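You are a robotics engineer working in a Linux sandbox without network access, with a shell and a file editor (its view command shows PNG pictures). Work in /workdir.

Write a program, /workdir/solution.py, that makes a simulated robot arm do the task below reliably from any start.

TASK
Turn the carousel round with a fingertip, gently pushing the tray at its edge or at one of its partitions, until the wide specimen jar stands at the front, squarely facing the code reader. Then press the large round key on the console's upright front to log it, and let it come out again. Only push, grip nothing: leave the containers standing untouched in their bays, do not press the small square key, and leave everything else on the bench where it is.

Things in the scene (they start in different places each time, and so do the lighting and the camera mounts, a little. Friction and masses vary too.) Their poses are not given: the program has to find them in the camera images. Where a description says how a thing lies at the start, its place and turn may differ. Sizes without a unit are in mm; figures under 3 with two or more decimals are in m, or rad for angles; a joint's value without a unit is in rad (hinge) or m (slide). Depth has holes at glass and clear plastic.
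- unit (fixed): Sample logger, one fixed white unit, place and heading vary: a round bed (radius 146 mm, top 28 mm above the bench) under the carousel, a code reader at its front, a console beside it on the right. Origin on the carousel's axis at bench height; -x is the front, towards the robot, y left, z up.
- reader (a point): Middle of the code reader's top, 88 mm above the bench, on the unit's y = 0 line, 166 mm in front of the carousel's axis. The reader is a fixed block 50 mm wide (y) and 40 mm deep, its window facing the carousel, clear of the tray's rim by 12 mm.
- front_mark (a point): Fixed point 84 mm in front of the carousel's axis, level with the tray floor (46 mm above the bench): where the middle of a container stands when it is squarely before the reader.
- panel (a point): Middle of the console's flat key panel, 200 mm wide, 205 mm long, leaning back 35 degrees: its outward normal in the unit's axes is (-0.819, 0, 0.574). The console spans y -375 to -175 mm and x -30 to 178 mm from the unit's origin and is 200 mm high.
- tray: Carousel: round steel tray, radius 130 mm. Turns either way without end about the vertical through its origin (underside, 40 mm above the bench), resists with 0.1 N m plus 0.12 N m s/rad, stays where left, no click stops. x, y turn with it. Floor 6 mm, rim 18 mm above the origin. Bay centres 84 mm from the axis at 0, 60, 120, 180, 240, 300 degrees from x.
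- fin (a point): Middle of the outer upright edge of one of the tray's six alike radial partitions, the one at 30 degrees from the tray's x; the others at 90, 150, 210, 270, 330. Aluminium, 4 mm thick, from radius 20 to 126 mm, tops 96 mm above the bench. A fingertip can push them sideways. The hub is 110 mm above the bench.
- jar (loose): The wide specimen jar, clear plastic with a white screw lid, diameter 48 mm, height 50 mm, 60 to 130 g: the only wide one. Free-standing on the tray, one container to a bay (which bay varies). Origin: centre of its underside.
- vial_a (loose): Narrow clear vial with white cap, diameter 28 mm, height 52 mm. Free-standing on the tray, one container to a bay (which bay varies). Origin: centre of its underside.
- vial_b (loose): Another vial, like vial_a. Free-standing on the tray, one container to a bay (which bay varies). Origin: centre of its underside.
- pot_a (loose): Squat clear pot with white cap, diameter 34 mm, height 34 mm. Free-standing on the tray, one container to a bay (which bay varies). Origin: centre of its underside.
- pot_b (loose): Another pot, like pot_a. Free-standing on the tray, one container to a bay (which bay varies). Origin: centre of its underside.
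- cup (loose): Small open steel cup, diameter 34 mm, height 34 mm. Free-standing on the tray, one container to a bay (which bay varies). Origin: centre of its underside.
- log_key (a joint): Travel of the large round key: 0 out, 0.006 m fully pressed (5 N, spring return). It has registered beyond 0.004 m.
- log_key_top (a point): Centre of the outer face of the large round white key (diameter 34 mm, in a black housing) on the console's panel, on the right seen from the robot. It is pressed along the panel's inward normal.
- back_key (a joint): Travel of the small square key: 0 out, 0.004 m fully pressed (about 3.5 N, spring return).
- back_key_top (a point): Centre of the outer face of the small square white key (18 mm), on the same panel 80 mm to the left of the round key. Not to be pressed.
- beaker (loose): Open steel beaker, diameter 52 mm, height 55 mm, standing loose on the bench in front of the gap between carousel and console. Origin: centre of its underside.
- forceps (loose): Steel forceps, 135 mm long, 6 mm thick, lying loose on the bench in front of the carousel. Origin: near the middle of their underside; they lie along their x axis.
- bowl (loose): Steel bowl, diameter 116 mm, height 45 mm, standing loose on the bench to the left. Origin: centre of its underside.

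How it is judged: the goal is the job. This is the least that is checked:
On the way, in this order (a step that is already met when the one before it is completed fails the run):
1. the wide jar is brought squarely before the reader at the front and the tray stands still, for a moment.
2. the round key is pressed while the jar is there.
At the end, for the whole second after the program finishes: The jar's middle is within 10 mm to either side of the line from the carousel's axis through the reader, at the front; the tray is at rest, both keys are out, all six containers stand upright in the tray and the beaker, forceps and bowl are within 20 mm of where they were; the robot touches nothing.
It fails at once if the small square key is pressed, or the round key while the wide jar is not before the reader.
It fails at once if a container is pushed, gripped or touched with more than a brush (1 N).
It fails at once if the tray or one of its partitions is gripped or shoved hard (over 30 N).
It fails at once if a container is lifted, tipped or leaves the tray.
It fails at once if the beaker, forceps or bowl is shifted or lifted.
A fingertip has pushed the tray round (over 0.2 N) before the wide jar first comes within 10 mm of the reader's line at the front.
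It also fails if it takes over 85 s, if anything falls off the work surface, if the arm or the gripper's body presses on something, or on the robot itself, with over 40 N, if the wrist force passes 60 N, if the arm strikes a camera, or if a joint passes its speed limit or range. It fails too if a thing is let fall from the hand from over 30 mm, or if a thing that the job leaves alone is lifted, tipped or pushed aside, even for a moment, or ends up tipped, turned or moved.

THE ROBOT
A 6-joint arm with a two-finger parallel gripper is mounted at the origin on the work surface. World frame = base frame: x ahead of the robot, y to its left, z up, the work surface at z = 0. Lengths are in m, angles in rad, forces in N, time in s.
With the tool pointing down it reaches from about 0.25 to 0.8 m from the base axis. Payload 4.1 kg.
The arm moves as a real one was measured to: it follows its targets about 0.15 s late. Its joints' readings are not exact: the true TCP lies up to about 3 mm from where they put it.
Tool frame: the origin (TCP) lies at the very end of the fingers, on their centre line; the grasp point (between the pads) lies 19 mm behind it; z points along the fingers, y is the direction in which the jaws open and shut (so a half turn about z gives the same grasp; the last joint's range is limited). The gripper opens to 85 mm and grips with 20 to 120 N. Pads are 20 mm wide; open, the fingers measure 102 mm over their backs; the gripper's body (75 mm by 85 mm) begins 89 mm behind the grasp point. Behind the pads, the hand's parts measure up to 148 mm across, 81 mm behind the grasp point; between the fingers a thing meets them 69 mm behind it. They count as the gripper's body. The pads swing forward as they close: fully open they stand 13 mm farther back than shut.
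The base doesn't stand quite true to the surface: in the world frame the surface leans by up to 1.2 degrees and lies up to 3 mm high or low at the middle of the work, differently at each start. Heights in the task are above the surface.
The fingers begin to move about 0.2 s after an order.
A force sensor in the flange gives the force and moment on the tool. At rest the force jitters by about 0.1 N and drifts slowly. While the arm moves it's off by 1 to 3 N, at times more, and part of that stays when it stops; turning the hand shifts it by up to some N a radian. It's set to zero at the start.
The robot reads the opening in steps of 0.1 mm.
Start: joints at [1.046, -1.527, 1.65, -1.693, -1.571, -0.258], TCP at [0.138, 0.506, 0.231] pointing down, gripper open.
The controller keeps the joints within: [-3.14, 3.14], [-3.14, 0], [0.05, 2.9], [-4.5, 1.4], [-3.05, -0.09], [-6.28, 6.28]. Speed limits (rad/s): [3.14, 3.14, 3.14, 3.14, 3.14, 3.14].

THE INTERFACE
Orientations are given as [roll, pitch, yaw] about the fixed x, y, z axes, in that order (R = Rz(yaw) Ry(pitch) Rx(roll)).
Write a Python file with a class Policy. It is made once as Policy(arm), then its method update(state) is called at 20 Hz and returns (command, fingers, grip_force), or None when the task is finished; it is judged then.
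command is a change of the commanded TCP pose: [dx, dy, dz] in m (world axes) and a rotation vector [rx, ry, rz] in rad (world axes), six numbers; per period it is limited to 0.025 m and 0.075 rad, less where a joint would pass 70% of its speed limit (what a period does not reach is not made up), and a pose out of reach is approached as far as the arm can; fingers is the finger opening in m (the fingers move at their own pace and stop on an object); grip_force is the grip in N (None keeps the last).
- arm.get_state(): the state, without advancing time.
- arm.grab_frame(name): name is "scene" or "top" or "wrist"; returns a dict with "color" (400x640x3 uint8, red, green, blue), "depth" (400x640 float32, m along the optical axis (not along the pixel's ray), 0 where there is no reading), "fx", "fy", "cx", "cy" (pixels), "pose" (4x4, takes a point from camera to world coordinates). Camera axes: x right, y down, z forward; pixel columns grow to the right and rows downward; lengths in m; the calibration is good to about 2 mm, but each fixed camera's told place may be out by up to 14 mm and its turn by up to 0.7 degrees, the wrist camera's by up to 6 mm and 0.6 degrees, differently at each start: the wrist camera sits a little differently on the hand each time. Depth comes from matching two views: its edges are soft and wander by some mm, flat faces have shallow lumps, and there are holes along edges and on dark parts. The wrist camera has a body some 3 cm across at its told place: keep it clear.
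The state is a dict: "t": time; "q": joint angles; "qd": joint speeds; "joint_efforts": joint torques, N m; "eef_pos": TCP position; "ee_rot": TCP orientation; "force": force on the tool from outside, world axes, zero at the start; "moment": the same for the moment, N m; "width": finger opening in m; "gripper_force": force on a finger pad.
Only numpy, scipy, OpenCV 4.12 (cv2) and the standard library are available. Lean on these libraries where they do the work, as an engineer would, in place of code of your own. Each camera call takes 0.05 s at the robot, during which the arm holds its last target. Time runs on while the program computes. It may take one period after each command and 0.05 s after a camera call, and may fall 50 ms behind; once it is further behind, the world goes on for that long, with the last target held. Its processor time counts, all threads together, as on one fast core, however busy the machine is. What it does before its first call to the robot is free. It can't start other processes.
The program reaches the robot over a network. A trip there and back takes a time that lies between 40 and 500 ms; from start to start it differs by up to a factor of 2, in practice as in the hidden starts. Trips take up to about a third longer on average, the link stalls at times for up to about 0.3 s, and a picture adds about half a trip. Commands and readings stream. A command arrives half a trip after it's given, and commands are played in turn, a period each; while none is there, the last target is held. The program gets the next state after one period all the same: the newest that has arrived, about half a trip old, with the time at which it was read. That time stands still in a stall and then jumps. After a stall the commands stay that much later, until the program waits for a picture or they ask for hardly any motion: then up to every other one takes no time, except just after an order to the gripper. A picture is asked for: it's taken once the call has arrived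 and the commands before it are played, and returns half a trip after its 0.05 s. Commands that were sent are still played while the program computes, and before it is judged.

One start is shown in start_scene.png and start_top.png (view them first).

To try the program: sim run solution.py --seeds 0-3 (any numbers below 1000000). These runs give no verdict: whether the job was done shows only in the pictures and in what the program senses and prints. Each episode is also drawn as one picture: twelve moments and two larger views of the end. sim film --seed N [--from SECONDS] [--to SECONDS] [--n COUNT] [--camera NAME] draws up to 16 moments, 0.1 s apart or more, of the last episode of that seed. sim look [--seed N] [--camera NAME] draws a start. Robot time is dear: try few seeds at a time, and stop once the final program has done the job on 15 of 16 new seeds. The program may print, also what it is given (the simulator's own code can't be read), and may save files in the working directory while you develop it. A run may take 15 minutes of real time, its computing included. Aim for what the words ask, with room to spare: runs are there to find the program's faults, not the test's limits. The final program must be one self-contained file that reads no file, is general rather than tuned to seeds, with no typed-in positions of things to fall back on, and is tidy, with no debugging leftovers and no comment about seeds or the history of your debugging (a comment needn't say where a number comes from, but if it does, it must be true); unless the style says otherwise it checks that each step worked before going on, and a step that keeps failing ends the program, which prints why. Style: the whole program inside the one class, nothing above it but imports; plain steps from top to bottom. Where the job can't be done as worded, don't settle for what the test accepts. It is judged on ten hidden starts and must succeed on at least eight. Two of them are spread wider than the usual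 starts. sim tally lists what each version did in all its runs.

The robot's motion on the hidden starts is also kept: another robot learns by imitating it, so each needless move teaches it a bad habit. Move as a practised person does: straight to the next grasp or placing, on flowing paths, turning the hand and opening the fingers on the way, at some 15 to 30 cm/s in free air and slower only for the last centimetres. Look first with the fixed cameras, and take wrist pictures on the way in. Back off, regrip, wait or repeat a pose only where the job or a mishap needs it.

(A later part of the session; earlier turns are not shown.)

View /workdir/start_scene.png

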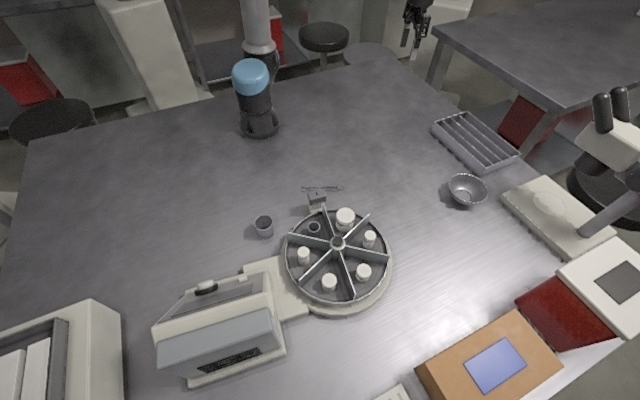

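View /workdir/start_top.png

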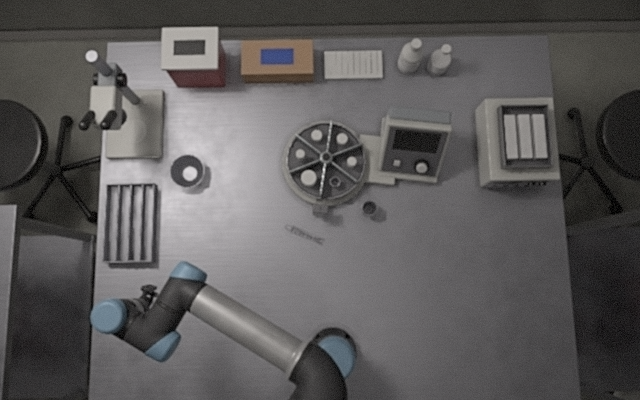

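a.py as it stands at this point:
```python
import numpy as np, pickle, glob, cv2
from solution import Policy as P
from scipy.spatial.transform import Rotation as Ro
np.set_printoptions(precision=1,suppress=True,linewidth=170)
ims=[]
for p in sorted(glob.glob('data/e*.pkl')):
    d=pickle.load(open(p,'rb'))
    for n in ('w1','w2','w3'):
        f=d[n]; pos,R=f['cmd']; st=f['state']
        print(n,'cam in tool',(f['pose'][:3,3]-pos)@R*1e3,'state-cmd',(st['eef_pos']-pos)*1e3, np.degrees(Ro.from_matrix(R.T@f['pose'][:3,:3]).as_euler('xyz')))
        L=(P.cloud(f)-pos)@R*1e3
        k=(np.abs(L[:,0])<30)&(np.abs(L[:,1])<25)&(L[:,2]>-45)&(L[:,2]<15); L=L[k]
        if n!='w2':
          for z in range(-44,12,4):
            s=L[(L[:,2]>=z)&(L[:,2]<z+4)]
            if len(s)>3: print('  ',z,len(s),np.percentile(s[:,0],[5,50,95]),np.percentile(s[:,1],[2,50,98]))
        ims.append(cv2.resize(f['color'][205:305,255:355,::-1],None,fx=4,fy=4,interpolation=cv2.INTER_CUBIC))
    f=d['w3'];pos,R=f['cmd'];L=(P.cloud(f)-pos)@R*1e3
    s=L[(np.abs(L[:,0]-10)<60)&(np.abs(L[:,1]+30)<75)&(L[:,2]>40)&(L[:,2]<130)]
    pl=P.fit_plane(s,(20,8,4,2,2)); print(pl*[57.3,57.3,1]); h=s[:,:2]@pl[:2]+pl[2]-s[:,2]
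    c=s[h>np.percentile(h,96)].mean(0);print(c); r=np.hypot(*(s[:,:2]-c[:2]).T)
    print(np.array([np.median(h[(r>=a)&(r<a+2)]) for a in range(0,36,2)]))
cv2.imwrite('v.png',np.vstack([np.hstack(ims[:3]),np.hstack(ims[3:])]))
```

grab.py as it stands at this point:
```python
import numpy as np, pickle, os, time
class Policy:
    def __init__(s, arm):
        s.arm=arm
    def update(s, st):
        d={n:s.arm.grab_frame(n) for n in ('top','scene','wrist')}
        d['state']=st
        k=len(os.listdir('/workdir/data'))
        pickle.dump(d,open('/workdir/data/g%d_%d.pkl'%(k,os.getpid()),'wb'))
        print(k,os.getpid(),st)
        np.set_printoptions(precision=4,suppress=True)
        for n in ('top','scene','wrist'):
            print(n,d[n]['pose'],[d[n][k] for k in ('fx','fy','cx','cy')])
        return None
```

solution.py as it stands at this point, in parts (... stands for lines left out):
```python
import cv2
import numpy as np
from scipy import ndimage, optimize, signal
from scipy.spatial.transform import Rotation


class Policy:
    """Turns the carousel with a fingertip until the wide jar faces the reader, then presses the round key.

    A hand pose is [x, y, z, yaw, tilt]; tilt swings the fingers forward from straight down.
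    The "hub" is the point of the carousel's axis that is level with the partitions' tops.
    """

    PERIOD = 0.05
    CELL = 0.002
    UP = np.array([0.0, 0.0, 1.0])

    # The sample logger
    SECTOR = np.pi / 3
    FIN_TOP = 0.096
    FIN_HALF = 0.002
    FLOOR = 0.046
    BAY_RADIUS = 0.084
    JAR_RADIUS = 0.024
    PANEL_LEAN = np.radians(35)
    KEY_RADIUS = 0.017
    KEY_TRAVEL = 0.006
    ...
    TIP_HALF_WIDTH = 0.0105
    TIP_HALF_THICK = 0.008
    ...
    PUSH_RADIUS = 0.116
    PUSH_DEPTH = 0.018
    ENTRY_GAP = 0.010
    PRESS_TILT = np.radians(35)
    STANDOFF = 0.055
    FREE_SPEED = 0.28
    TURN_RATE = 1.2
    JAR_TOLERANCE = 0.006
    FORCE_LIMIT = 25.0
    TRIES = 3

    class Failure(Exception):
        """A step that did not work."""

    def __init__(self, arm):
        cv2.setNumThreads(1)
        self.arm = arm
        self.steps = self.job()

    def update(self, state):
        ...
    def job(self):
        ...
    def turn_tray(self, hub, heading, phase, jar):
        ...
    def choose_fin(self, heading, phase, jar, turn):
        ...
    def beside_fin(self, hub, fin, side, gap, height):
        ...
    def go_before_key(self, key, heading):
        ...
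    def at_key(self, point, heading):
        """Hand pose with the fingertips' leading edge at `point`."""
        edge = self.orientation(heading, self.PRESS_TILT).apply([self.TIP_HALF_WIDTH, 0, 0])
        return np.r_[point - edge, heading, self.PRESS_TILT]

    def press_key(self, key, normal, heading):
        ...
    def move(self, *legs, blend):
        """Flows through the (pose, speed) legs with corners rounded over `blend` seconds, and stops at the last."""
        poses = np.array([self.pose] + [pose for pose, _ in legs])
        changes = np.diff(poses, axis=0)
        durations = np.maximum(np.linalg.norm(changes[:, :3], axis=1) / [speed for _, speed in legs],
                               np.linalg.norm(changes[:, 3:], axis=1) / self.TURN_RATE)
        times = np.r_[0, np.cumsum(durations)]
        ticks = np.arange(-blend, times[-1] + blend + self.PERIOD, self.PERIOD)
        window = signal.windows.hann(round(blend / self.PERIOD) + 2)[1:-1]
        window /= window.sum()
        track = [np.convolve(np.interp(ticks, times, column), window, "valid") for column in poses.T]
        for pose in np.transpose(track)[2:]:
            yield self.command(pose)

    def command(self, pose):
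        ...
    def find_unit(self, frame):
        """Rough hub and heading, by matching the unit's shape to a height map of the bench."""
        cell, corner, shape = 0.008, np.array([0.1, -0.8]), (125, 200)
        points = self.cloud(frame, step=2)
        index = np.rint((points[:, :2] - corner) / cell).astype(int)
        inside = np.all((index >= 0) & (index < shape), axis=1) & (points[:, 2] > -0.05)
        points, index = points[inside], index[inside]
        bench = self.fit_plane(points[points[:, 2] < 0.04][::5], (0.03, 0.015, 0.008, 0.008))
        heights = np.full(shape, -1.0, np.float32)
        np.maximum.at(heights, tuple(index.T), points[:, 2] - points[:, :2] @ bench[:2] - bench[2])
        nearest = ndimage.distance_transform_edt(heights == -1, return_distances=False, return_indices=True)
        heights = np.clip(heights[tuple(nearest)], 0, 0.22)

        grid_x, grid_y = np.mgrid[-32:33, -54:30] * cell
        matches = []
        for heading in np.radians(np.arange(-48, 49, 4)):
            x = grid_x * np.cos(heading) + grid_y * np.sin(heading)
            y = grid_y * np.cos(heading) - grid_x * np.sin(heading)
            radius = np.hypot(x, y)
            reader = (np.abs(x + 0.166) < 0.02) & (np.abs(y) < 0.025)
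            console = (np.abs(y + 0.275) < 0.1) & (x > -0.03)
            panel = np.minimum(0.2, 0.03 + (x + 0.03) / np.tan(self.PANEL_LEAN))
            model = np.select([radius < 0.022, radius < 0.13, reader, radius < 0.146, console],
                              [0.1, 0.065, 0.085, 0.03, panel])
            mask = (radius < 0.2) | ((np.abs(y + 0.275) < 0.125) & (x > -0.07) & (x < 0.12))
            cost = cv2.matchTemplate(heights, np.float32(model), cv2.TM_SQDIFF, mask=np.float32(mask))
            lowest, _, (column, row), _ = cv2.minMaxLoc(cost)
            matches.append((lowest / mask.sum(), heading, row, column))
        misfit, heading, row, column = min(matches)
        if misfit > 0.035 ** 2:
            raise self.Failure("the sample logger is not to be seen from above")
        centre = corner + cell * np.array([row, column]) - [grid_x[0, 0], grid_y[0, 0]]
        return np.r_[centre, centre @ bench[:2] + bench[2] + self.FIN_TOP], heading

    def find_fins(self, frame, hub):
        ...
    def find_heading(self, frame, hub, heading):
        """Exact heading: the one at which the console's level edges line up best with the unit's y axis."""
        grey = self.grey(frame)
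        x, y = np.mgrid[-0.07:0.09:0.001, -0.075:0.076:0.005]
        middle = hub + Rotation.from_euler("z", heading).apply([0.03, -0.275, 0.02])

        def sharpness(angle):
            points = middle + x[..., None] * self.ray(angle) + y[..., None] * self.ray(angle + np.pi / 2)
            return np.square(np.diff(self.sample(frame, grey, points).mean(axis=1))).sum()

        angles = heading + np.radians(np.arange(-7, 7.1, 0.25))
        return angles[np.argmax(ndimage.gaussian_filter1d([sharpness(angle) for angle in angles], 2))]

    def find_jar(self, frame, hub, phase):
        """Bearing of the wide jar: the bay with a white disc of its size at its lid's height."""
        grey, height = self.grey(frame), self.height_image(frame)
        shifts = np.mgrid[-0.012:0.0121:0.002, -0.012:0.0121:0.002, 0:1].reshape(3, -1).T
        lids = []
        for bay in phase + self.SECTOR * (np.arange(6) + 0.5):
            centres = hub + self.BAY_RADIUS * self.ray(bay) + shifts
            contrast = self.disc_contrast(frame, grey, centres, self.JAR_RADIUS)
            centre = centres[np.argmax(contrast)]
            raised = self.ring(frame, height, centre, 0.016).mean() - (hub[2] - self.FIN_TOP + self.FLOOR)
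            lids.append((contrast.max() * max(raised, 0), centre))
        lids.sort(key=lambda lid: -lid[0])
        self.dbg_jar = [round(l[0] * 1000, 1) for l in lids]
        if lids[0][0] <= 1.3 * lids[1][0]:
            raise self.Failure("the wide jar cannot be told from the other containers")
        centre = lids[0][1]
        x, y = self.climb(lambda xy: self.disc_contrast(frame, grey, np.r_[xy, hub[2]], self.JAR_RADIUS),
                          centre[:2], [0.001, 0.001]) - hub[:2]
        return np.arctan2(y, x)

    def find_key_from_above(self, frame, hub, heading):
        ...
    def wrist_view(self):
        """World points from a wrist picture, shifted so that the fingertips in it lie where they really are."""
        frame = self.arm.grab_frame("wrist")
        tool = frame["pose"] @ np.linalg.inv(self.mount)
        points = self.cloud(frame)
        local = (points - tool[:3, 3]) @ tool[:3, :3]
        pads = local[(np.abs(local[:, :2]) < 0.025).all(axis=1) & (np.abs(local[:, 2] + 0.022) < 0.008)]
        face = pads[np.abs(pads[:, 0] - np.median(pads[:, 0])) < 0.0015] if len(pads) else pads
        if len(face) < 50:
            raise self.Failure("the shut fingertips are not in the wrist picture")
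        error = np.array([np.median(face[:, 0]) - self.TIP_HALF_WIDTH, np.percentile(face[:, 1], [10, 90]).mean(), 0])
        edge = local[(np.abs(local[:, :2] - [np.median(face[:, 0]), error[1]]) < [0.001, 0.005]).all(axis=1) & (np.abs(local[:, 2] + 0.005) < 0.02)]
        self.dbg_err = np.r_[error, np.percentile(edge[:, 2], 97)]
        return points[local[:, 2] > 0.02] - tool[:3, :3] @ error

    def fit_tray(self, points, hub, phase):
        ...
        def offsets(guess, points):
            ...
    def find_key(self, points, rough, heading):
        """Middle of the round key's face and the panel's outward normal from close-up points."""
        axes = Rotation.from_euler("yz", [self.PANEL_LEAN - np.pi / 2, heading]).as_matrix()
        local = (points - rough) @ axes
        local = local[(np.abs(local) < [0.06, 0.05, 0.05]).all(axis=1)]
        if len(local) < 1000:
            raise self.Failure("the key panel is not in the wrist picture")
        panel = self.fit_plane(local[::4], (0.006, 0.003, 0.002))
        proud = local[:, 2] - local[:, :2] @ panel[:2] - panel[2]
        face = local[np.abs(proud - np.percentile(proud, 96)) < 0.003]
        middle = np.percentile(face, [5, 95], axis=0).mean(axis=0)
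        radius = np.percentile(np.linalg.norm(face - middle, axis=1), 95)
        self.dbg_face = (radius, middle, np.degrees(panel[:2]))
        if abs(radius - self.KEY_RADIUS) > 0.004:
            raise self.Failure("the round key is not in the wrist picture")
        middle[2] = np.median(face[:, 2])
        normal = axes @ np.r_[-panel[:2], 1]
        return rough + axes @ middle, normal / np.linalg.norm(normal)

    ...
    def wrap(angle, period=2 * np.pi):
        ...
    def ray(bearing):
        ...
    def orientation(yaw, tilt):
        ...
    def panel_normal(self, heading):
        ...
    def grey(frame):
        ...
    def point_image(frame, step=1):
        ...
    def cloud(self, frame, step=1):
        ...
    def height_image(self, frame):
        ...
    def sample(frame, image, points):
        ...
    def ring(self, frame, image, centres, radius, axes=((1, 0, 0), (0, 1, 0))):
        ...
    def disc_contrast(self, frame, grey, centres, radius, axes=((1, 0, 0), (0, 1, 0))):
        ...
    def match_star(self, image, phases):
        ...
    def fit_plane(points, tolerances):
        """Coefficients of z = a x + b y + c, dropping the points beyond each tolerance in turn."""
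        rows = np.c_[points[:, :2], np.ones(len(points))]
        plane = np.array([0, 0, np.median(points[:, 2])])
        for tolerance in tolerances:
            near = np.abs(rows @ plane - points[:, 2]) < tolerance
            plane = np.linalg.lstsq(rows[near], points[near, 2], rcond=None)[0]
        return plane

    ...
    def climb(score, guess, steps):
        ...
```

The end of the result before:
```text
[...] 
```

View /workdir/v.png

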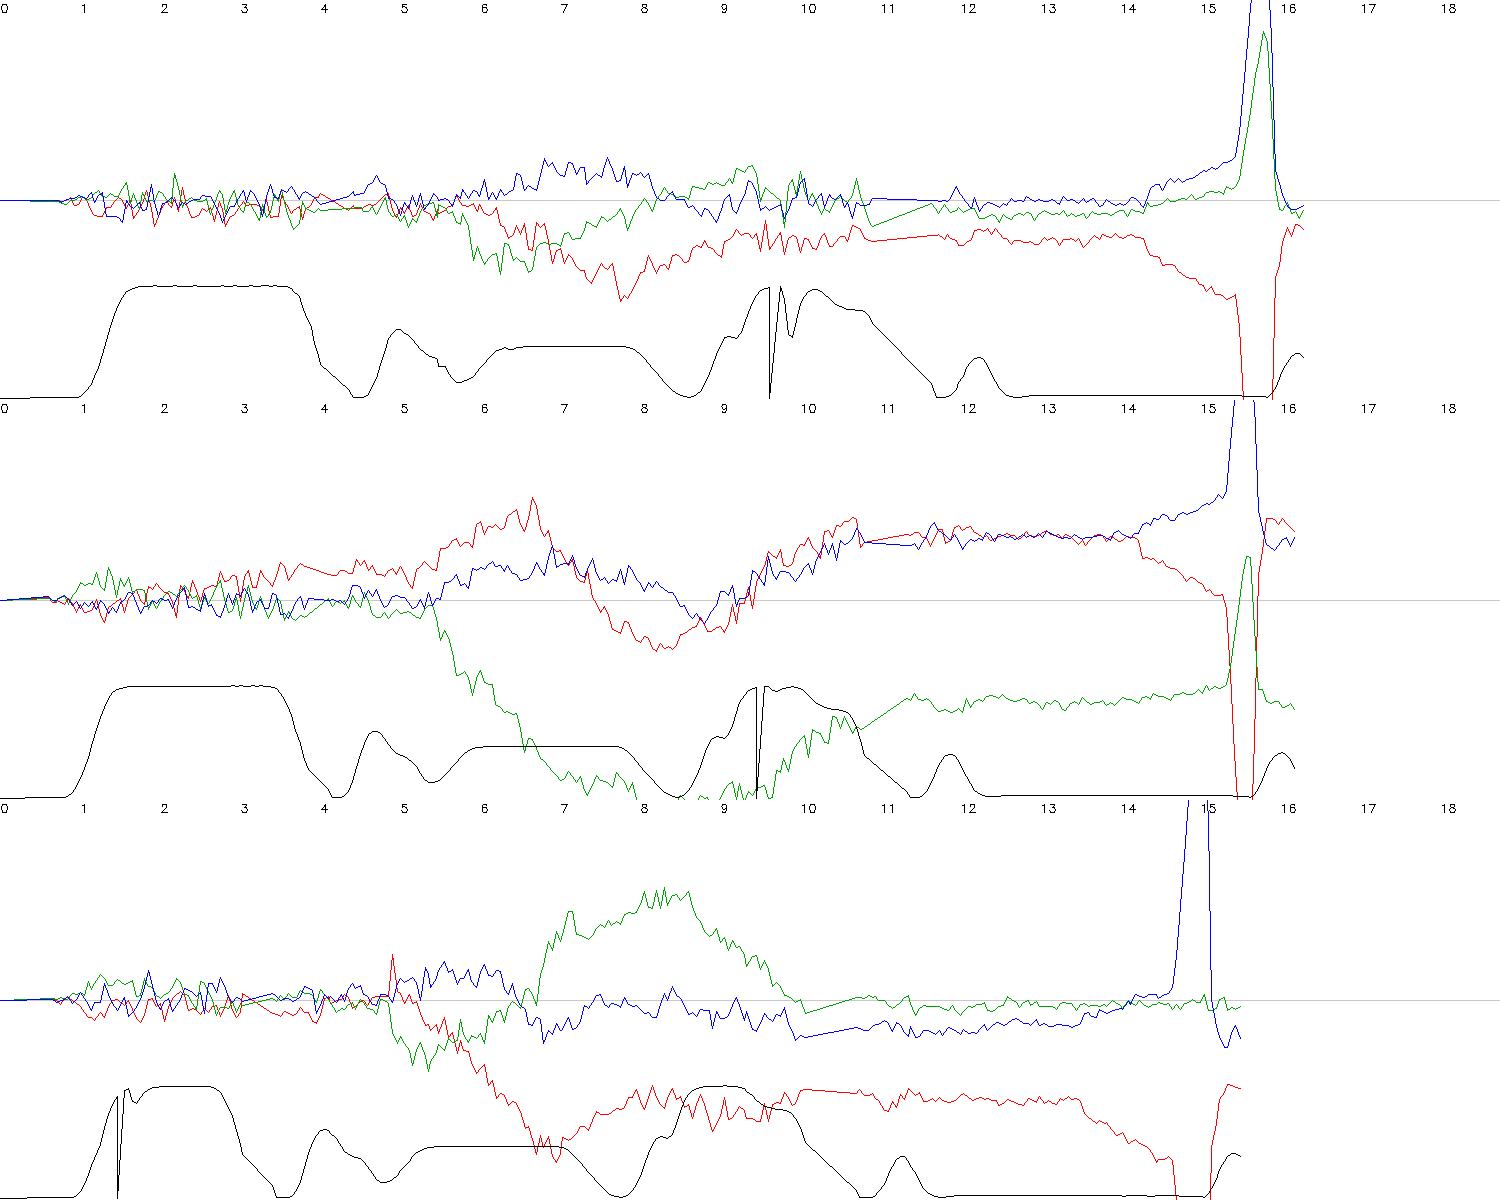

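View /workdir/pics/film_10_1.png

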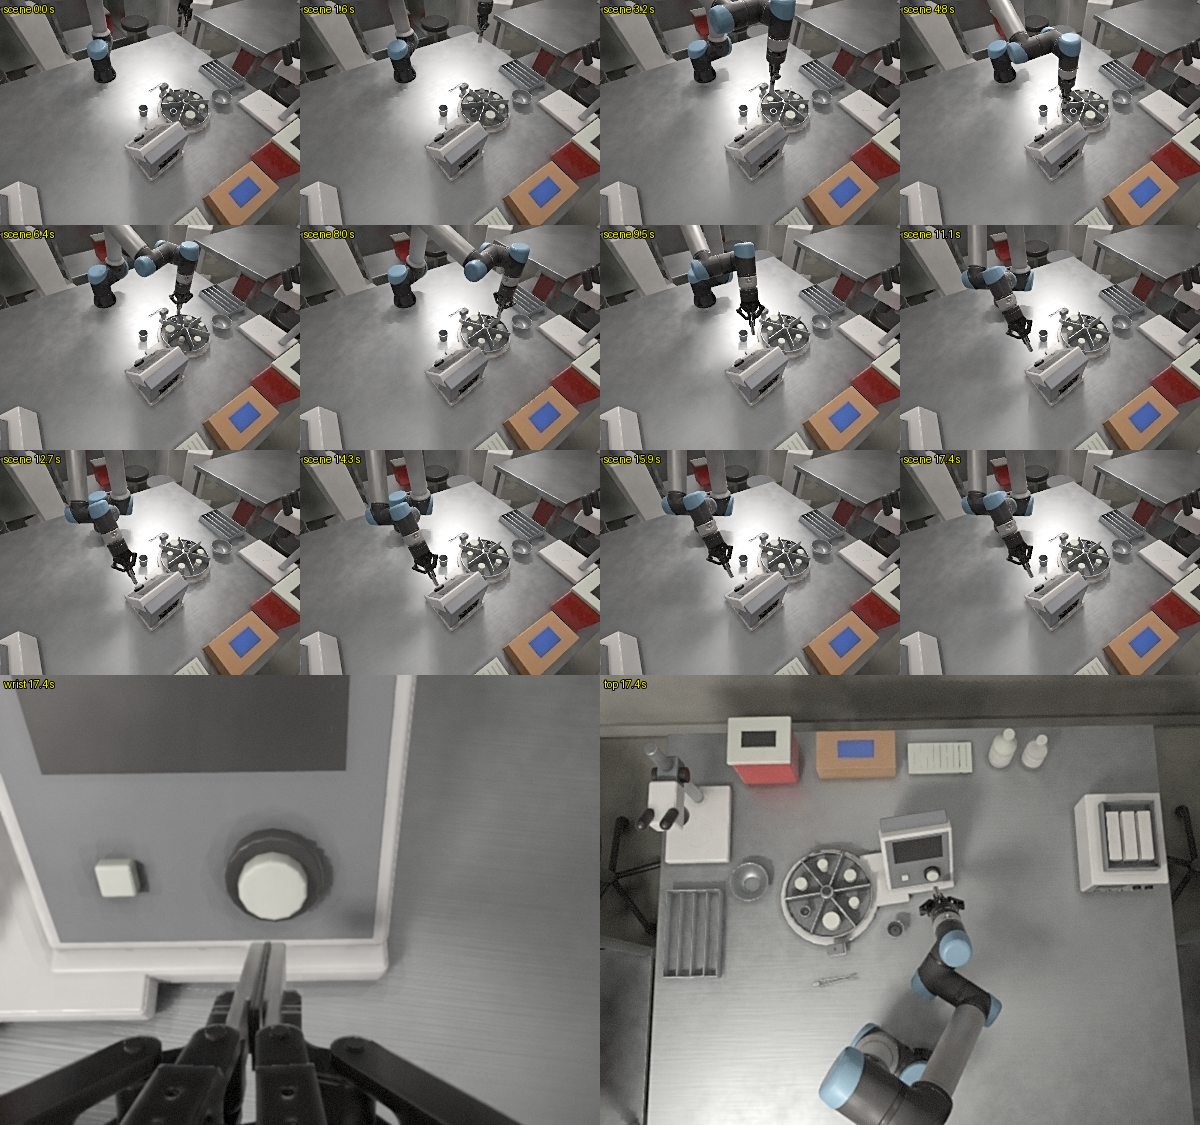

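```bash
cd /workdir; cat > solution.py <<'E'
from collections import deque

import cv2
import numpy as np
from scipy import ndimage, optimize, signal
from scipy.spatial.transform import Rotation


class Policy:
    """Turns the carousel with a fingertip until the wide jar faces the reader, then presses the round key.

    A hand pose is [x, y, z, yaw, tilt]; tilt swings the fingers forward from straight down.
    The "hub" is the point of the carousel's axis level with the tops of the partitions ("fins").
    Bearings are angles about the vertical in the world; the tray's "phase" is the bearing of any one fin.
    """

    PERIOD = 0.05
    UP = np.array([0.0, 0.0, 1.0])
    CELL = 0.002                # grid of the plan views of the tray

    # The sample logger
    SECTOR = np.pi / 3
    FIN_TOP = 0.096
    FIN_HALF_THICK = 0.002
    FLOOR = 0.046
    BAY_RADIUS = 0.084
    JAR_RADIUS = 0.024
    CONSOLE_Y = -0.275
    PANEL_LEAN = np.radians(35)
    KEY_RADIUS = 0.017
    KEY_TRAVEL = 0.006

    # The shut fingertips
    TIP_HALF_WIDTH = 0.0105     # along the tool's x
    TIP_HALF_THICK = 0.0075     # along the tool's y
    TIP_BLUR = 0.0053           # length of the tips that the depth picture rounds off

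    # The way of working
    FREE_SPEED = 0.28
    PUSH_SPEED = 0.13
    PRESS_SPEED = 0.010
    TURN_RATE = 1.2
    PUSH_RADIUS = 0.116         # at the fin's outer end, between the containers and the reader
    PUSH_DEPTH = 0.018          # how far the fingertip reaches below the fin's top
    ENTRY_GAP = 0.010           # room beside the fin while the finger dips in
    PRESS_TILT = np.radians(35)
    PRESS_DEPTH = 0.0057        # well past the switching point, just short of the key's stop
    STANDOFF = 0.055
    JAR_TOLERANCE = 0.006
    BUMP_FORCE = 20.0
    TRIES = 3

    class Failure(Exception):
        """A step that did not work."""

    def __init__(self, arm):
        cv2.setNumThreads(1)
        self.arm = arm
        self.steps = self.job()

    def update(self, state):
        self.state = state
        try:
            return next(self.steps, None)
        except self.Failure as reason:
            print(f"Stopped: {reason}.")
            return None

    # ------------------------------------------------------------------ the job

    def job(self):
        # 1. Note how the hand stands and where its camera sits, and survey the bench from above.
        self.note_start()
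        top_hub, heading, phase, jar, top_key = self.retry(self.survey)
        hub = top_hub

        # 2. Turn the jar to the front, go on to the key, and make sure from above that the jar is there.
        for _ in range(self.TRIES):
            hub, way_out = yield from self.turn_tray(hub, heading, phase, jar)
            rough_key = top_key + hub - top_hub
            yield from self.go_before_key(way_out, rough_key, heading)
            phase, jar = self.retry(self.recheck_tray, top_hub)
            miss = self.BAY_RADIUS * self.wrap(jar - heading - np.pi)
            if abs(miss) < self.JAR_TOLERANCE:
                break
        else:
            raise self.Failure(f"the jar is still {abs(miss) * 1000:.0f} mm from the reader's line")

        # 3. Press the round key and draw back.
        for _ in range(self.TRIES):
            key, normal = self.retry(self.look_at_key, rough_key, heading)
            travel = yield from self.press_key(key, normal, heading)
            yield from self.move([(self.at_key(key + self.STANDOFF * normal, heading), 0.15)], 0.35, guarded=False)
            if travel is not None:
                break
        else:
            raise self.Failure("the round key was not felt to go in")

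        # 4. Make sure that the key has come out again.
        key_now, _ = self.retry(self.look_at_key, key, heading)
        if (key - key_now) @ normal > self.KEY_TRAVEL / 2:
            raise self.Failure("the round key has stayed in")
        print(f"Done: jar {miss * 1000:+.1f} mm from the reader's line, key pressed {travel * 1000:.1f} mm and out again.")

    def retry(self, look, *arguments):
        """Runs a look, with a fresh picture each time it fails."""
        for _ in range(self.TRIES - 1):
            try:
                return look(*arguments)
            except self.Failure as reason:
                print(f"Looking again: {reason}.")
        return look(*arguments)

    def note_start(self):
        position, rotation = self.state["eef_pos"], Rotation.from_euler("xyz", self.state["ee_rot"])
        self.pose = np.r_[position, self.state["ee_rot"][2], 0.0]
        self.target = position.copy(), rotation
        tool = np.eye(4)
        tool[:3, :3], tool[:3, 3] = rotation.as_matrix(), position
        self.mount = np.linalg.inv(tool) @ self.arm.grab_frame("wrist")["pose"]

    # ------------------------------------------------------------------ turning the tray

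    def turn_tray(self, hub, heading, phase, jar):
        """Pushes one fin round until the jar is at the front. Returns the exact hub and the legs of the way out."""
        turn = self.wrap(heading + np.pi - jar)
        side = np.copysign(1, turn)
        fin = self.choose_fin(heading, phase, jar, turn)

        # Shut the fingers on the way and take a close look from above the bay.
        over_bay = self.beside_fin(hub - 0.015 * self.ray(fin), fin, side, self.ENTRY_GAP, 0.09)
        yield from self.move([(over_bay, self.FREE_SPEED)], 0.7)
        hub, close_phase = self.retry(self.look_at_tray, hub, phase)
        fin += self.wrap(close_phase - phase, self.SECTOR)

        # Dip in beside the fin, meet it softly and carry it round, the hand turning with it.
        height = -self.PUSH_DEPTH
        legs = [(self.beside_fin(hub, fin, side, self.ENTRY_GAP, 0.025), 0.18),
                (self.beside_fin(hub, fin, side, self.ENTRY_GAP, height), 0.10)]
        for done in np.linspace(0, abs(turn), int(abs(turn) / 0.04) + 2):
            speed = min(self.PUSH_SPEED, 0.04 + 0.4 * min(done, abs(turn) - done))
            legs.append((self.beside_fin(hub, fin + side * done, side, 0, height), speed))
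        yield from self.move(legs, 0.35)

        way_out = [(self.beside_fin(hub, fin + turn, side, 0.004, height + 0.004), 0.05),
                   (self.beside_fin(hub, fin + turn, side, 0.006, 0.045), 0.18)]
        return hub, way_out

    def choose_fin(self, heading, phase, jar, turn):
        """The fin whose sweep lies most to the front, with the finger clear of the console and of the jar's bay."""
        fins = (phase - heading + self.SECTOR * np.arange(6)) % (2 * np.pi)
        bays = heading + fins - np.copysign(self.SECTOR / 2, turn)
        usable = (np.abs(self.wrap(bays - jar)) > self.SECTOR / 2) & (fins + max(turn, 0) < np.radians(275))
        return heading + min(fins[usable], key=lambda fin: abs(fin + turn / 2 - np.pi))

    def beside_fin(self, hub, fin, side, gap, height):
        """Hand pose with the back of one finger `gap` behind the fin at bearing `fin`, the camera inward."""
        behind = side * (self.FIN_HALF_THICK + self.TIP_HALF_THICK + gap) * self.ray(fin + np.pi / 2)
        return np.r_[hub + self.PUSH_RADIUS * self.ray(fin) - behind + height * self.UP, fin - np.pi, 0.0]

    # ------------------------------------------------------------------ pressing the key

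    def go_before_key(self, way_out, key, heading):
        """Out of the bay, level over the carousel and down to the key in one sweep."""
        clear = way_out[-1][0]
        before = self.at_key(key + self.STANDOFF * self.panel_normal(heading), heading)
        across = (clear + 2 * before) / 3
        across[2] = clear[2]
        yield from self.move(way_out + [(across, self.FREE_SPEED), (before, 0.22)], 0.45)

    def at_key(self, point, heading):
        """Hand pose with the fingertips' leading edge at `point`."""
        edge = self.orientation(heading, self.PRESS_TILT).apply([self.TIP_HALF_WIDTH, 0, 0])
        return np.r_[point - edge, heading, self.PRESS_TILT]

    def press_key(self, key, normal, heading):
        """Presses the key in by feel and returns its travel, or None if it was not felt.

        Readings come late, so the target never goes deeper than a full press from the earliest
        first touch that fits the forces felt so far.
        """
        on_face = self.at_key(key, heading)[:3]
        target = -0.007
        yield from self.move([(self.at_key(key - target * normal, heading), 0.13)], 0.35)

        depths, forces = [], []
        deadline = self.state["t"] + 8
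        while target < 0.015 and self.state["t"] < deadline:
            depth = (on_face - self.state["eef_pos"]) @ normal
            touch = -0.0055
            if depth > touch:
                depths.append(depth)
                forces.append(self.state["force"] @ normal)
                touch, force = self.fit_key_spring(np.array(depths), np.array(forces))
                if force > self.BUMP_FORCE or (force > 3.5 and depth - touch > self.PRESS_DEPTH - 0.0005):
                    self.dbg_press = (touch, force, depth - touch)
                    return depth - touch
            limit = max(touch + self.PRESS_DEPTH, depth + 0.0004)
            target = max(target, min(target + self.PRESS_SPEED * self.PERIOD, limit))
            yield self.command(self.at_key(key - target * normal, heading))
        return None

    def fit_key_spring(self, depths, forces):
        """The depth of first touch that best explains the forces, and the present force above the sensor's offset."""
        touches = np.arange(depths[0], depths.max() + 0.0002, 0.0001)
        travel = depths - touches[:, None]
        preload_spring_stop = np.interp(travel, [0, 0.0001, self.KEY_TRAVEL, self.KEY_TRAVEL + 0.003], [0, 1.2, 5, 95])
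        offsets = forces - preload_spring_stop
        best = np.argmin(offsets.var(axis=1))
        return touches[best], forces[-1] - np.median(forces[depths <= touches[best]])

    # ------------------------------------------------------------------ motion

    def move(self, legs, blend, guarded=True):
        """Flows through the (pose, speed) legs with corners rounded over `blend` seconds, and stops at the last."""
        poses = np.array([self.pose] + [pose for pose, _ in legs])
        changes = np.diff(poses, axis=0)
        durations = np.maximum(np.linalg.norm(changes[:, :3], axis=1) / [speed for _, speed in legs],
                               np.linalg.norm(changes[:, 3:], axis=1) / self.TURN_RATE)
        times = np.r_[0, np.cumsum(durations)]
        window = signal.windows.hann(round(blend / self.PERIOD) + 2)[1:-1]
        ticks = np.arange(2 - len(window), times[-1] / self.PERIOD + len(window)) * self.PERIOD
        track = [np.convolve(np.interp(ticks, times, column), window / window.sum(), "valid") for column in poses.T]

        recent = deque(maxlen=6)
        for pose in np.transpose(track):
            recent.append((self.state["force"], self.pose))
            if guarded and np.linalg.norm(recent[-1][0] - recent[0][0]) > self.BUMP_FORCE:
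                yield from self.move([(recent[0][1] + [0, 0, 0.05, 0, 0], 0.15)], 0.2, guarded=False)
                raise self.Failure("the hand ran into something")
            yield self.command(pose)

    def command(self, pose):
        position, rotation = pose[:3], self.orientation(*pose[3:])
        change = np.r_[position - self.target[0], (rotation * self.target[1].inv()).as_rotvec()]
        self.pose, self.target = pose, (position, rotation)
        return change, 0.0, 20.0

    # ------------------------------------------------------------------ the top camera

    def survey(self):
        """Hub, the unit's heading, the tray's phase, the jar's bearing and the round key, as the top camera sees them."""
        frame = self.top_view()
        hub, heading = self.find_unit(frame)
        hub, phase = self.find_fins(frame, hub)
        heading = self.find_heading(frame, hub, heading)
        return hub, heading, phase, self.find_jar(frame, hub, phase), self.find_key(frame, hub, heading)

    def recheck_tray(self, hub):
        frame = self.top_view()
        hub, phase = self.find_fins(frame, hub)
        return phase, self.find_jar(frame, hub, phase)

    def top_view(self):
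        """A top picture, with a grey image and an image of world heights whose holes are filled."""
        frame = dict(self.arm.grab_frame("top"))
        frame["grey"] = cv2.cvtColor(frame["color"], cv2.COLOR_RGB2GRAY).astype(np.float32) + 1
        frame["points"] = self.point_image(frame)
        frame["height"] = self.fill(frame["points"][..., 2], frame["depth"] == 0)
        return frame

    def find_unit(self, frame):
        """Rough hub and heading, by matching the unit's shape to a height map of the arm's reach."""
        cell, corner, shape = 0.008, np.array([0.1, -0.8]), (125, 200)
        points = frame["points"][::2, ::2][frame["depth"][::2, ::2] > 0]
        index = np.rint((points[:, :2] - corner) / cell).astype(int)
        inside = np.all((index >= 0) & (index < shape), axis=1) & (points[:, 2] > -0.05)
        points, index = points[inside], index[inside]
        bench = self.fit_plane(points[points[:, 2] < 0.04][::5], (0.03, 0.015, 0.008, 0.008))
        heights = np.full(shape, -1.0, np.float32)
        np.maximum.at(heights, tuple(index.T), points[:, 2] - points[:, :2] @ bench[:2] - bench[2])
        heights = np.clip(self.fill(heights, heights == -1), 0, 0.22)

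        grid_x, grid_y = np.mgrid[-32:33, -54:30] * cell
        matches = []
        for heading in np.radians(np.arange(-48, 49, 4)):
            x = grid_x * np.cos(heading) + grid_y * np.sin(heading)
            y = grid_y * np.cos(heading) - grid_x * np.sin(heading)
            radius = np.hypot(x, y)
            reader = (np.abs(x + 0.166) < 0.02) & (np.abs(y) < 0.025)
            console = (np.abs(y - self.CONSOLE_Y) < 0.1) & (x > -0.03)
            panel = np.minimum(0.2, 0.03 + (x + 0.03) / np.tan(self.PANEL_LEAN))
            model = np.select([radius < 0.022, radius < 0.13, reader, radius < 0.146, console],
                              [0.1, 0.065, 0.085, 0.03, panel])
            mask = (radius < 0.2) | ((np.abs(y - self.CONSOLE_Y) < 0.125) & (x > -0.07) & (x < 0.12))
            cost = cv2.matchTemplate(heights, np.float32(model), cv2.TM_SQDIFF, mask=np.float32(mask))
            lowest, _, (column, row), _ = cv2.minMaxLoc(cost)
            matches.append((lowest / mask.sum(), heading, row, column))
        misfit, heading, row, column = min(matches)
        self.dbg_unit = (misfit ** .5, np.degrees(heading), row, column)
        if misfit > 0.035 ** 2:
            raise self.Failure("the sample logger is not to be seen from above")
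        centre = corner + cell * np.array([row, column]) - [grid_x[0, 0], grid_y[0, 0]]
        return np.r_[centre, centre @ bench[:2] + bench[2] + self.FIN_TOP], heading

    def find_fins(self, frame, hub):
        """Hub and phase, from the six-armed star of bright, raised lines."""
        x, y = np.mgrid[-76:77, -76:77] * self.CELL
        points = hub + np.dstack([x, y, np.zeros_like(x)])
        grey = self.sample(frame, "grey", points)
        plan = grey / np.median(grey) + self.sample(frame, "height", points) / 0.05
        _, phase = self.match_star(plan, np.arange(0, self.SECTOR, 0.035))
        shift, phase = self.match_star(plan, phase + np.arange(-0.03, 0.031, 0.005))
        return hub + shift, phase

    def find_heading(self, frame, hub, heading):
        """Exact heading: the one at which the console's level edges line up best with the unit's y axis."""
        x, y = np.mgrid[-0.07:0.09:0.001, -0.075:0.076:0.005][..., None]
        middle = hub + Rotation.from_euler("z", heading).apply([0.03, self.CONSOLE_Y, 0.02])

        def sharpness(angle):
            points = middle + x * self.ray(angle) + y * self.ray(angle + np.pi / 2)
            return np.square(np.diff(self.sample(frame, "grey", points).mean(axis=1))).sum()

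        angles = heading + np.radians(np.arange(-7, 7.1, 0.25))
        return angles[np.argmax(ndimage.gaussian_filter1d([sharpness(angle) for angle in angles], 2))]

    def find_jar(self, frame, hub, phase):
        """Bearing of the wide jar: the bay with a raised white disc of its size."""
        shifts = np.mgrid[-6:7, -6:7, 0:1].reshape(3, -1).T * self.CELL
        floor = hub[2] - self.FIN_TOP + self.FLOOR
        lids = []
        for bay in phase + self.SECTOR * (np.arange(6) + 0.5):
            centres = hub + self.BAY_RADIUS * self.ray(bay) + shifts
            centre, contrast = self.best_disc(frame, centres, self.JAR_RADIUS)
            raised = self.ring(frame, "height", centre, 0.016).mean() - floor
            lids.append((max(contrast, 0) * max(raised, 0), centre))
        lids.sort(key=lambda lid: -lid[0])
        self.dbg_jar = [round(l[0] * 1000, 1) for l in lids[:2]]
        if lids[0][0] <= 1.5 * lids[1][0]:
            raise self.Failure("the wide jar cannot be told from the other containers")
        centre, _ = self.best_disc(frame, lids[0][1] + shifts / 6, self.JAR_RADIUS)
        return np.arctan2(centre[1] - hub[1], centre[0] - hub[0])

    def find_key(self, frame, hub, heading):
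        """Rough middle of the round key: the white disc in a dark ring, standing proud of the console's panel."""
        normal, left = self.panel_normal(heading), self.ray(heading + np.pi / 2)
        upward = np.cross(left, normal)
        middle = hub + Rotation.from_euler("z", heading).apply([0.045, self.CONSOLE_Y, 0])
        middle[2] = np.median(self.ring(frame, "height", middle, 0.01))
        a, b = np.mgrid[-0.09:0.09:0.003, -0.085:0.085:0.003].reshape(2, -1, 1)
        centres = middle + 0.02 * normal + a * upward + b * left
        key, contrast = self.best_disc(frame, centres, self.KEY_RADIUS, (upward, left))
        self.dbg_key = contrast
        if contrast < 0.05:
            raise self.Failure("the round key is not to be seen from above")
        return key

    # ------------------------------------------------------------------ the wrist camera

    def wrist_points(self):
        """World points from a wrist picture, shifted so that the fingertips in it lie where they really are."""
        frame = self.arm.grab_frame("wrist")
        tool = frame["pose"] @ np.linalg.inv(self.mount)
        points = self.point_image(frame)[frame["depth"] > 0]
        local = (points - tool[:3, 3]) @ tool[:3, :3]
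        fingers = local[(np.abs(local - [0, 0, -0.008]) < [0.025, 0.025, 0.022]).all(axis=1)]
        shank = fingers[fingers[:, 2] < -0.014]
        if len(shank) < 80:
            raise self.Failure("the shut fingertips are not in the wrist picture")
        x = np.median(shank[:, 0])
        y = np.percentile(shank[np.abs(shank[:, 0] - x) < 0.0015, 1], [10, 90]).mean()
        z = np.percentile(fingers[(np.abs(fingers[:, :2] - [x, y]) < [0.001, 0.005]).all(axis=1), 2], 97.5)
        error = np.clip([x - self.TIP_HALF_WIDTH, y, z + self.TIP_BLUR], -0.008, 0.008)
        self.dbg_err = error
        return points[local[:, 2] > 0.02] - tool[:3, :3] @ error

    def look_at_tray(self, hub, phase):
        """Exact hub and phase, by fitting six spokes to the tops of the fins."""
        points = self.wrist_points()
        heights = points[np.linalg.norm(points[:, :2] - hub[:2], axis=1) < 0.09, 2]
        if len(heights) < 1000:
            raise self.Failure("the tray is not in the wrist picture")
        hub = np.r_[hub[:2], np.percentile(heights, 25) + self.FIN_TOP - self.FLOOR]
        tops = points[np.abs(points[:, 2] - hub[2] + 0.003) < 0.009, :2] - hub[:2]
        plan = np.histogram2d(*tops.T, (np.arange(-88, 90) - 0.5) * self.CELL)[0] > 0
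        shift, phase = self.match_star(plan, phase + np.array([-0.03, 0, 0.03]))

        def offsets(star, points):
            """Each point's distance along and across the nearest spoke of the star [x, y, phase]."""
            x, y = (points - star[:2]).T
            angle = self.wrap(np.arctan2(y, x) - star[2], self.SECTOR)
            return np.hypot(x, y) * np.cos(angle), np.hypot(x, y) * np.sin(angle)

        guess = np.r_[shift[:2], phase]
        along, across = offsets(guess, tops)
        fins = tops[(along > 0.03) & (along < 0.128) & (np.abs(across) < 0.007)]
        if len(fins) < 500:
            raise self.Failure("the fins are not in the wrist picture")
        fit = optimize.least_squares(lambda star: offsets(star, fins)[1], guess, x_scale=[1, 1, 10])
        self.dbg_fit = (len(fins), round(np.std(fit.fun), 4), fit.x[:2])
        if np.std(fit.fun) > 0.0025:
            raise self.Failure("the wrist picture does not fit the tray's fins")
        return hub + np.r_[fit.x[:2], 0], fit.x[2]

    def look_at_key(self, rough, heading):
        """Exact middle of the round key's face, and the panel's outward normal."""
        axes = Rotation.from_euler("yz", [self.PANEL_LEAN - np.pi / 2, heading]).as_matrix()
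        local = (self.wrist_points() - rough) @ axes
        local = local[(np.abs(local) < [0.06, 0.05, 0.05]).all(axis=1)]
        if len(local) < 1000:
            raise self.Failure("the key panel is not in the wrist picture")
        panel = self.fit_plane(local[::4], (0.006, 0.003, 0.002))
        proud = local[:, 2] - local[:, :2] @ panel[:2] - panel[2]
        face = local[np.abs(proud - np.percentile(proud, 96)) < 0.002]
        middle = np.r_[np.percentile(face[:, :2], [5, 95], axis=0).mean(axis=0), np.median(face[:, 2])]
        radius = np.percentile(np.linalg.norm(face - middle, axis=1), 95)
        self.dbg_face = (round(radius, 4), middle)
        if abs(radius - self.KEY_RADIUS) > 0.004:
            raise self.Failure("the round key is not in the wrist picture")
        normal = axes @ np.r_[-panel[:2], 1]
        return rough + axes @ middle, normal / np.linalg.norm(normal)

    # ------------------------------------------------------------------ geometry and image tools

    @staticmethod
    def wrap(angle, period=2 * np.pi):
        return (angle + period / 2) % period - period / 2

    @staticmethod
    def ray(bearing):
        return np.stack([np.cos(bearing), np.sin(bearing), np.zeros_like(bearing)], axis=-1)

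    @staticmethod
    def orientation(yaw, tilt):
        return Rotation.from_euler("xyz", [np.pi, -tilt, yaw])

    def panel_normal(self, heading):
        return np.sin(self.PANEL_LEAN) * self.UP - np.cos(self.PANEL_LEAN) * self.ray(heading)

    @staticmethod
    def point_image(frame):
        v, u = np.indices(frame["depth"].shape)
        rays = np.dstack([(u - frame["cx"]) / frame["fx"], (v - frame["cy"]) / frame["fy"], np.ones(u.shape)])
        return (rays * frame["depth"][..., None]) @ frame["pose"][:3, :3].T + frame["pose"][:3, 3]

    @staticmethod
    def fill(image, holes):
        return image[tuple(ndimage.distance_transform_edt(holes, return_distances=False, return_indices=True))]

    @staticmethod
    def sample(frame, layer, points):
        """The values of one of the frame's images where the world points appear in it."""
        x, y, z = np.moveaxis((points - frame["pose"][:3, 3]) @ frame["pose"][:3, :3], -1, 0)
        pixels = [y / z * frame["fy"] + frame["cy"], x / z * frame["fx"] + frame["cx"]]
        return ndimage.map_coordinates(frame[layer], pixels, order=1, mode="nearest")

    def ring(self, frame, layer, centres, radius, axes=((1, 0, 0), (0, 1, 0))):
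        circle = self.ray(np.linspace(0, 2 * np.pi, 24, endpoint=False))[:, :2] @ np.array(axes)
        return self.sample(frame, layer, centres[..., None, :] + radius * circle)

    def best_disc(self, frame, centres, radius, axes=((1, 0, 0), (0, 1, 0))):
        """The centre whose circle is brighter inside than outside all the way round, and by how much."""
        inside = self.ring(frame, "grey", centres, radius - 0.0035, axes)
        outside = self.ring(frame, "grey", centres, radius + 0.0035, axes)
        contrast = (inside - outside) / (inside + outside)
        score = contrast.mean(axis=1) - 0.5 * contrast.std(axis=1)
        return centres[np.argmax(score)], score.max()

    def match_star(self, plan, phases):
        """Where a plan view best matches the six fins: the shift from its middle, and the phase."""
        x, y = np.mgrid[-64:65, -64:65] * self.CELL
        radius, bearing = np.hypot(x, y), np.arctan2(y, x)
        plan = np.float32(plan - plan.mean())
        matches = []
        for phase in phases:
            across = np.square(radius * np.sin(self.wrap(bearing - phase, self.SECTOR)) / 0.0035)
            star = (1 - across) * np.exp(-across / 2) * ((radius > 0.03) & (radius < 0.124))
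            score = cv2.matchTemplate(plan, np.float32(star), cv2.TM_CCOEFF)
            matches.append((score.max(), phase, score))
        best, phase, score = max(matches, key=lambda match: match[0])
        if best <= 0:
            raise self.Failure("the tray's fins are not to be seen")
        blobs, _ = ndimage.label(score > 0.8 * best)
        peak = np.array(ndimage.center_of_mass(score - 0.8 * best, blobs, blobs.flat[score.argmax()]))
        return np.r_[(peak - (len(score) - 1) / 2) * self.CELL, 0], phase

    @staticmethod
    def fit_plane(points, tolerances):
        """Coefficients of z = a x + b y + c, dropping the points beyond each tolerance in turn."""
        rows = np.c_[points[:, :2], np.ones(len(points))]
        plane = np.array([0, 0, np.median(points[:, 2])])
        for tolerance in tolerances:
            near = np.abs(rows @ plane - points[:, 2]) < tolerance
            plane = np.linalg.lstsq(rows[near], points[near, 2], rcond=None)[0]
        return plane
E
python3 - <<'E'
s=open('wrap.txt').read()
s=s.replace('''    def update(s, st):''','''    def job(s):
        yield from super().job()
        # independent measurement of the result: close wrist view of hub, jar and reader
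        hub, hd, ph = s.seen
        yield from s.move([(np.r_[s.pose[:2], hub[2] + .1, s.pose[3:]], .2), (np.r_[hub - .075 * s.ray(hd) - .03 * s.ray(hd + np.pi / 2) + [0, 0, .1], hd + np.pi / 2, 0], .28)], .5)
        for _ in range(6): yield s.command(s.pose)
        tp = s.recheck = None
        h, p = s.look_at_tray(hub, hd + np.pi / 6)
        q = s.wrist_points() - h
        q = np.c_[q @ s.ray(hd), q @ s.ray(hd + np.pi / 2), q[:, 2]]
        r = q[(abs(q[:, 0] + .168) < .012) & (abs(q[:, 1]) < .04) & (abs(q[:, 2] + .008) < .004)]
        j = q[(np.hypot(q[:, 0] + .084, q[:, 1]) < .033) & (abs(q[:, 2]) < .004)]
        ry = np.percentile(r[:, 1], [3, 97]); jy = np.percentile(j[:, 1], [2, 98])
        print('EVAL miss %.1f mm (reader y %.1f w %.1f, jar y %.1f w %.1f) hub diff' % (-1e3 * (jy.mean() - ry.mean() / 2), ry.mean() * 1e3, np.ptp(ry) * 1e3, jy.mean() * 1e3, np.ptp(jy) * 1e3), (h - hub).round(4))
    def turn_tray(s, hub, hd, ph, jar):
        print('turn %.0f' % np.degrees(s.wrap(hd + np.pi - jar)), 'hub', hub.round(3), 'heading %.1f' % np.degrees(hd))
        out = yield from super().turn_tray(hub, hd, ph, jar)
        s.seen = out[0], hd, ph
        return out
    def update(s, st):''').replace("s.arm.grab_frame('top'); s.arm.grab_frame('scene')","pass")
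open('wrap.txt','w').write(s)
E
cat solution.py wrap.txt > dev.py; sim run dev.py --seeds 4-7
```

```text
seed 4: ran (17.49 s, 0.13 s of it while the program computed)
  peaks (forces smoothed over 0.04 s; joint_speed as a share of its limit): {'wrist_N': 4.6, 'joint_speed': 0.53}
  printed:
    turn -84 hub [0.593 0.015 0.087] heading -8.2
    Done: jar +1.3 mm from the reader's line, key pressed 5.2 mm and out again.
    EVAL miss 0.1 mm (reader y -5.4 w 44.4, jar y -2.8 w 41.1) hub diff [-0.0016  0.001  -0.0005]
    r1799222068_6517
    dbg_unit (0.018488398247272022, -8.0, 30, 48)
    dbg_jar [8.6, 2.9]
    dbg_key 0.25023872
    dbg_err [-0.0003  0.0007  0.0055]
    dbg_fit (3522, 0.0014, array([0.0122, 0.0011]))
    dbg_jar [9.7, 2.2]
    dbg_err [-0.0003  0.0007  0.0062]
    dbg_face (0.0158, array([-0.0004, -0.0011, -0.0017]))
    dbg_press (0.0009995501690986813, 3.9275306481049683, 0.0052439277052039775)
    dbg_err [-0.0002  0.0006  0.0065]
    dbg_face (0.0156, array([ 0.0003, -0.    ,  0.0001]))
    dbg_err [-0.0002  0.001   0.0056]
    dbg_fit (4726, 0.0015, array([-0.0016,  0.001 ]))
    dbg_err [-0.0003  0.0008  0.0058]
seed 5: ran (17.12 s, 0.15 s of it while the program computed)
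  peaks (forces smoothed over 0.04 s; joint_speed as a share of its limit): {'wrist_N': 4.64, 'joint_speed': 0.43}
  printed:
    turn 100 hub [0.609 0.101 0.089] heading -4.8
    Done: jar +0.7 mm from the reader's line, key pressed 5.4 mm and out again.
    EVAL miss -0.2 mm (reader y -2.9 w 42.8, jar y -1.3 w 39.5) hub diff [-0.0008  0.0006  0.0007]
    r1799222066_6516
    dbg_unit (0.018835339476935383, -4.0, 33, 58)
    dbg_jar [11.4, 3.0]
    dbg_key 0.25382465
    dbg_err [0.0036 0.0026 0.0023]
    dbg_fit (3136, 0.0013, array([0.0011, 0.003 ]))
    dbg_jar [12.8, 2.4]
    dbg_err [0.0036 0.0025 0.0034]
    dbg_face (0.0157, array([ 0.0002, -0.0011,  0.0025]))
    dbg_press (0.001124025955733638, 4.630880650946812, 0.005372658729904019)
    dbg_err [0.0035 0.0025 0.003 ]
    dbg_face (0.0158, array([-0.0006,  0.0005, -0.0005]))
    dbg_err [0.0036 0.0024 0.0031]
    dbg_fit (4784, 0.0014, array([-0.0008,  0.0006]))
    dbg_err [0.0037 0.0026 0.0024]
seed 6: ran (17.78 s, 0.14 s of it while the program computed)
  peaks (forces smoothed over 0.04 s; joint_speed as a share of its limit): {'wrist_N': 4.85, 'joint_speed': 0.42}
  printed:
    turn 93 hub [0.592 0.009 0.095] heading -2.0
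    Done: jar -0.3 mm from the reader's line, key pressed 5.4 mm and out again.
    EVAL miss -0.8 mm (reader y -1.1 w 43.3, jar y 0.2 w 40.3) hub diff [-0.0014 -0.0002 -0.0011]
    r1799222068_6520
    dbg_unit (0.021062965487875694, -4.0, 31, 47)
    dbg_jar [12.0, 1.5]
    dbg_key 0.22726263
    dbg_err [-0.0013  0.0026 -0.0033]
    dbg_fit (3199, 0.0013, array([0.0013, 0.0084]))
    dbg_jar [12.1, 1.0]
    dbg_err [-0.0013  0.0025 -0.0024]
    dbg_face (0.0154, array([0.001 , 0.001 , 0.0079]))
    dbg_press (0.003407861216331854, 4.40351737739126, 0.005381416177290813)
    dbg_err [-0.0011  0.0025 -0.0033]
    dbg_face (0.0155, array([-0.0006,  0.0001, -0.001 ]))
    dbg_err [-0.0012  0.0026 -0.004 ]
    dbg_fit (5219, 0.0014, array([-0.0014, -0.0002]))
    dbg_err [-0.001   0.003  -0.0039]
seed 7: ran (17.42 s, 0.19 s of it while the program computed)
  peaks (forces smoothed over 0.04 s; joint_speed as a share of its limit): {'wrist_N': 4.63, 'joint_speed': 0.52}
  printed:
    turn -97 hub [0.557 0.202 0.11 ] heading -5.0
    Done: jar +2.8 mm from the reader's line, key pressed 5.2 mm and out again.
    EVAL miss 1.6 mm (reader y -2.8 w 40.3, jar y -3.0 w 39.4) hub diff [0.     0.0006 0.0022]
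    r1799222067_6518
    dbg_unit (0.017519845458938952, -4.0, 26, 71)
    dbg_jar [13.3, 3.0]
    dbg_key 0.24269155
    dbg_err [-0.0009 -0.0003 -0.0017]
    dbg_fit (3075, 0.0012, array([-0.0027,  0.0035]))
    dbg_jar [13.9, 2.2]
    dbg_err [-0.0008 -0.0002 -0.0011]
    dbg_face (0.0153, array([-0.0068, -0.0037,  0.0036]))
    dbg_press (0.0015579797937619651, 4.0645297175886625, 0.005249323757722608)
    dbg_err [-0.001  -0.0003 -0.0003]
    dbg_face (0.0154, array([-0.0002,  0.    ,  0.0006]))
    dbg_err [-0.0011 -0.0002 -0.0005]
    dbg_fit (5157, 0.0015, array([0.    , 0.0006]))
    dbg_err [-0.001  -0.0005 -0.0014]
seed 4 drawn, picture: /workdir/pics/film_14_4.png
seed 5 drawn, picture: /workdir/pics/film_14_5.png
seed 6 drawn, picture: /workdir/pics/film_14_6.png
seed 7 drawn, picture: /workdir/pics/film_14_7.png
4 run
```

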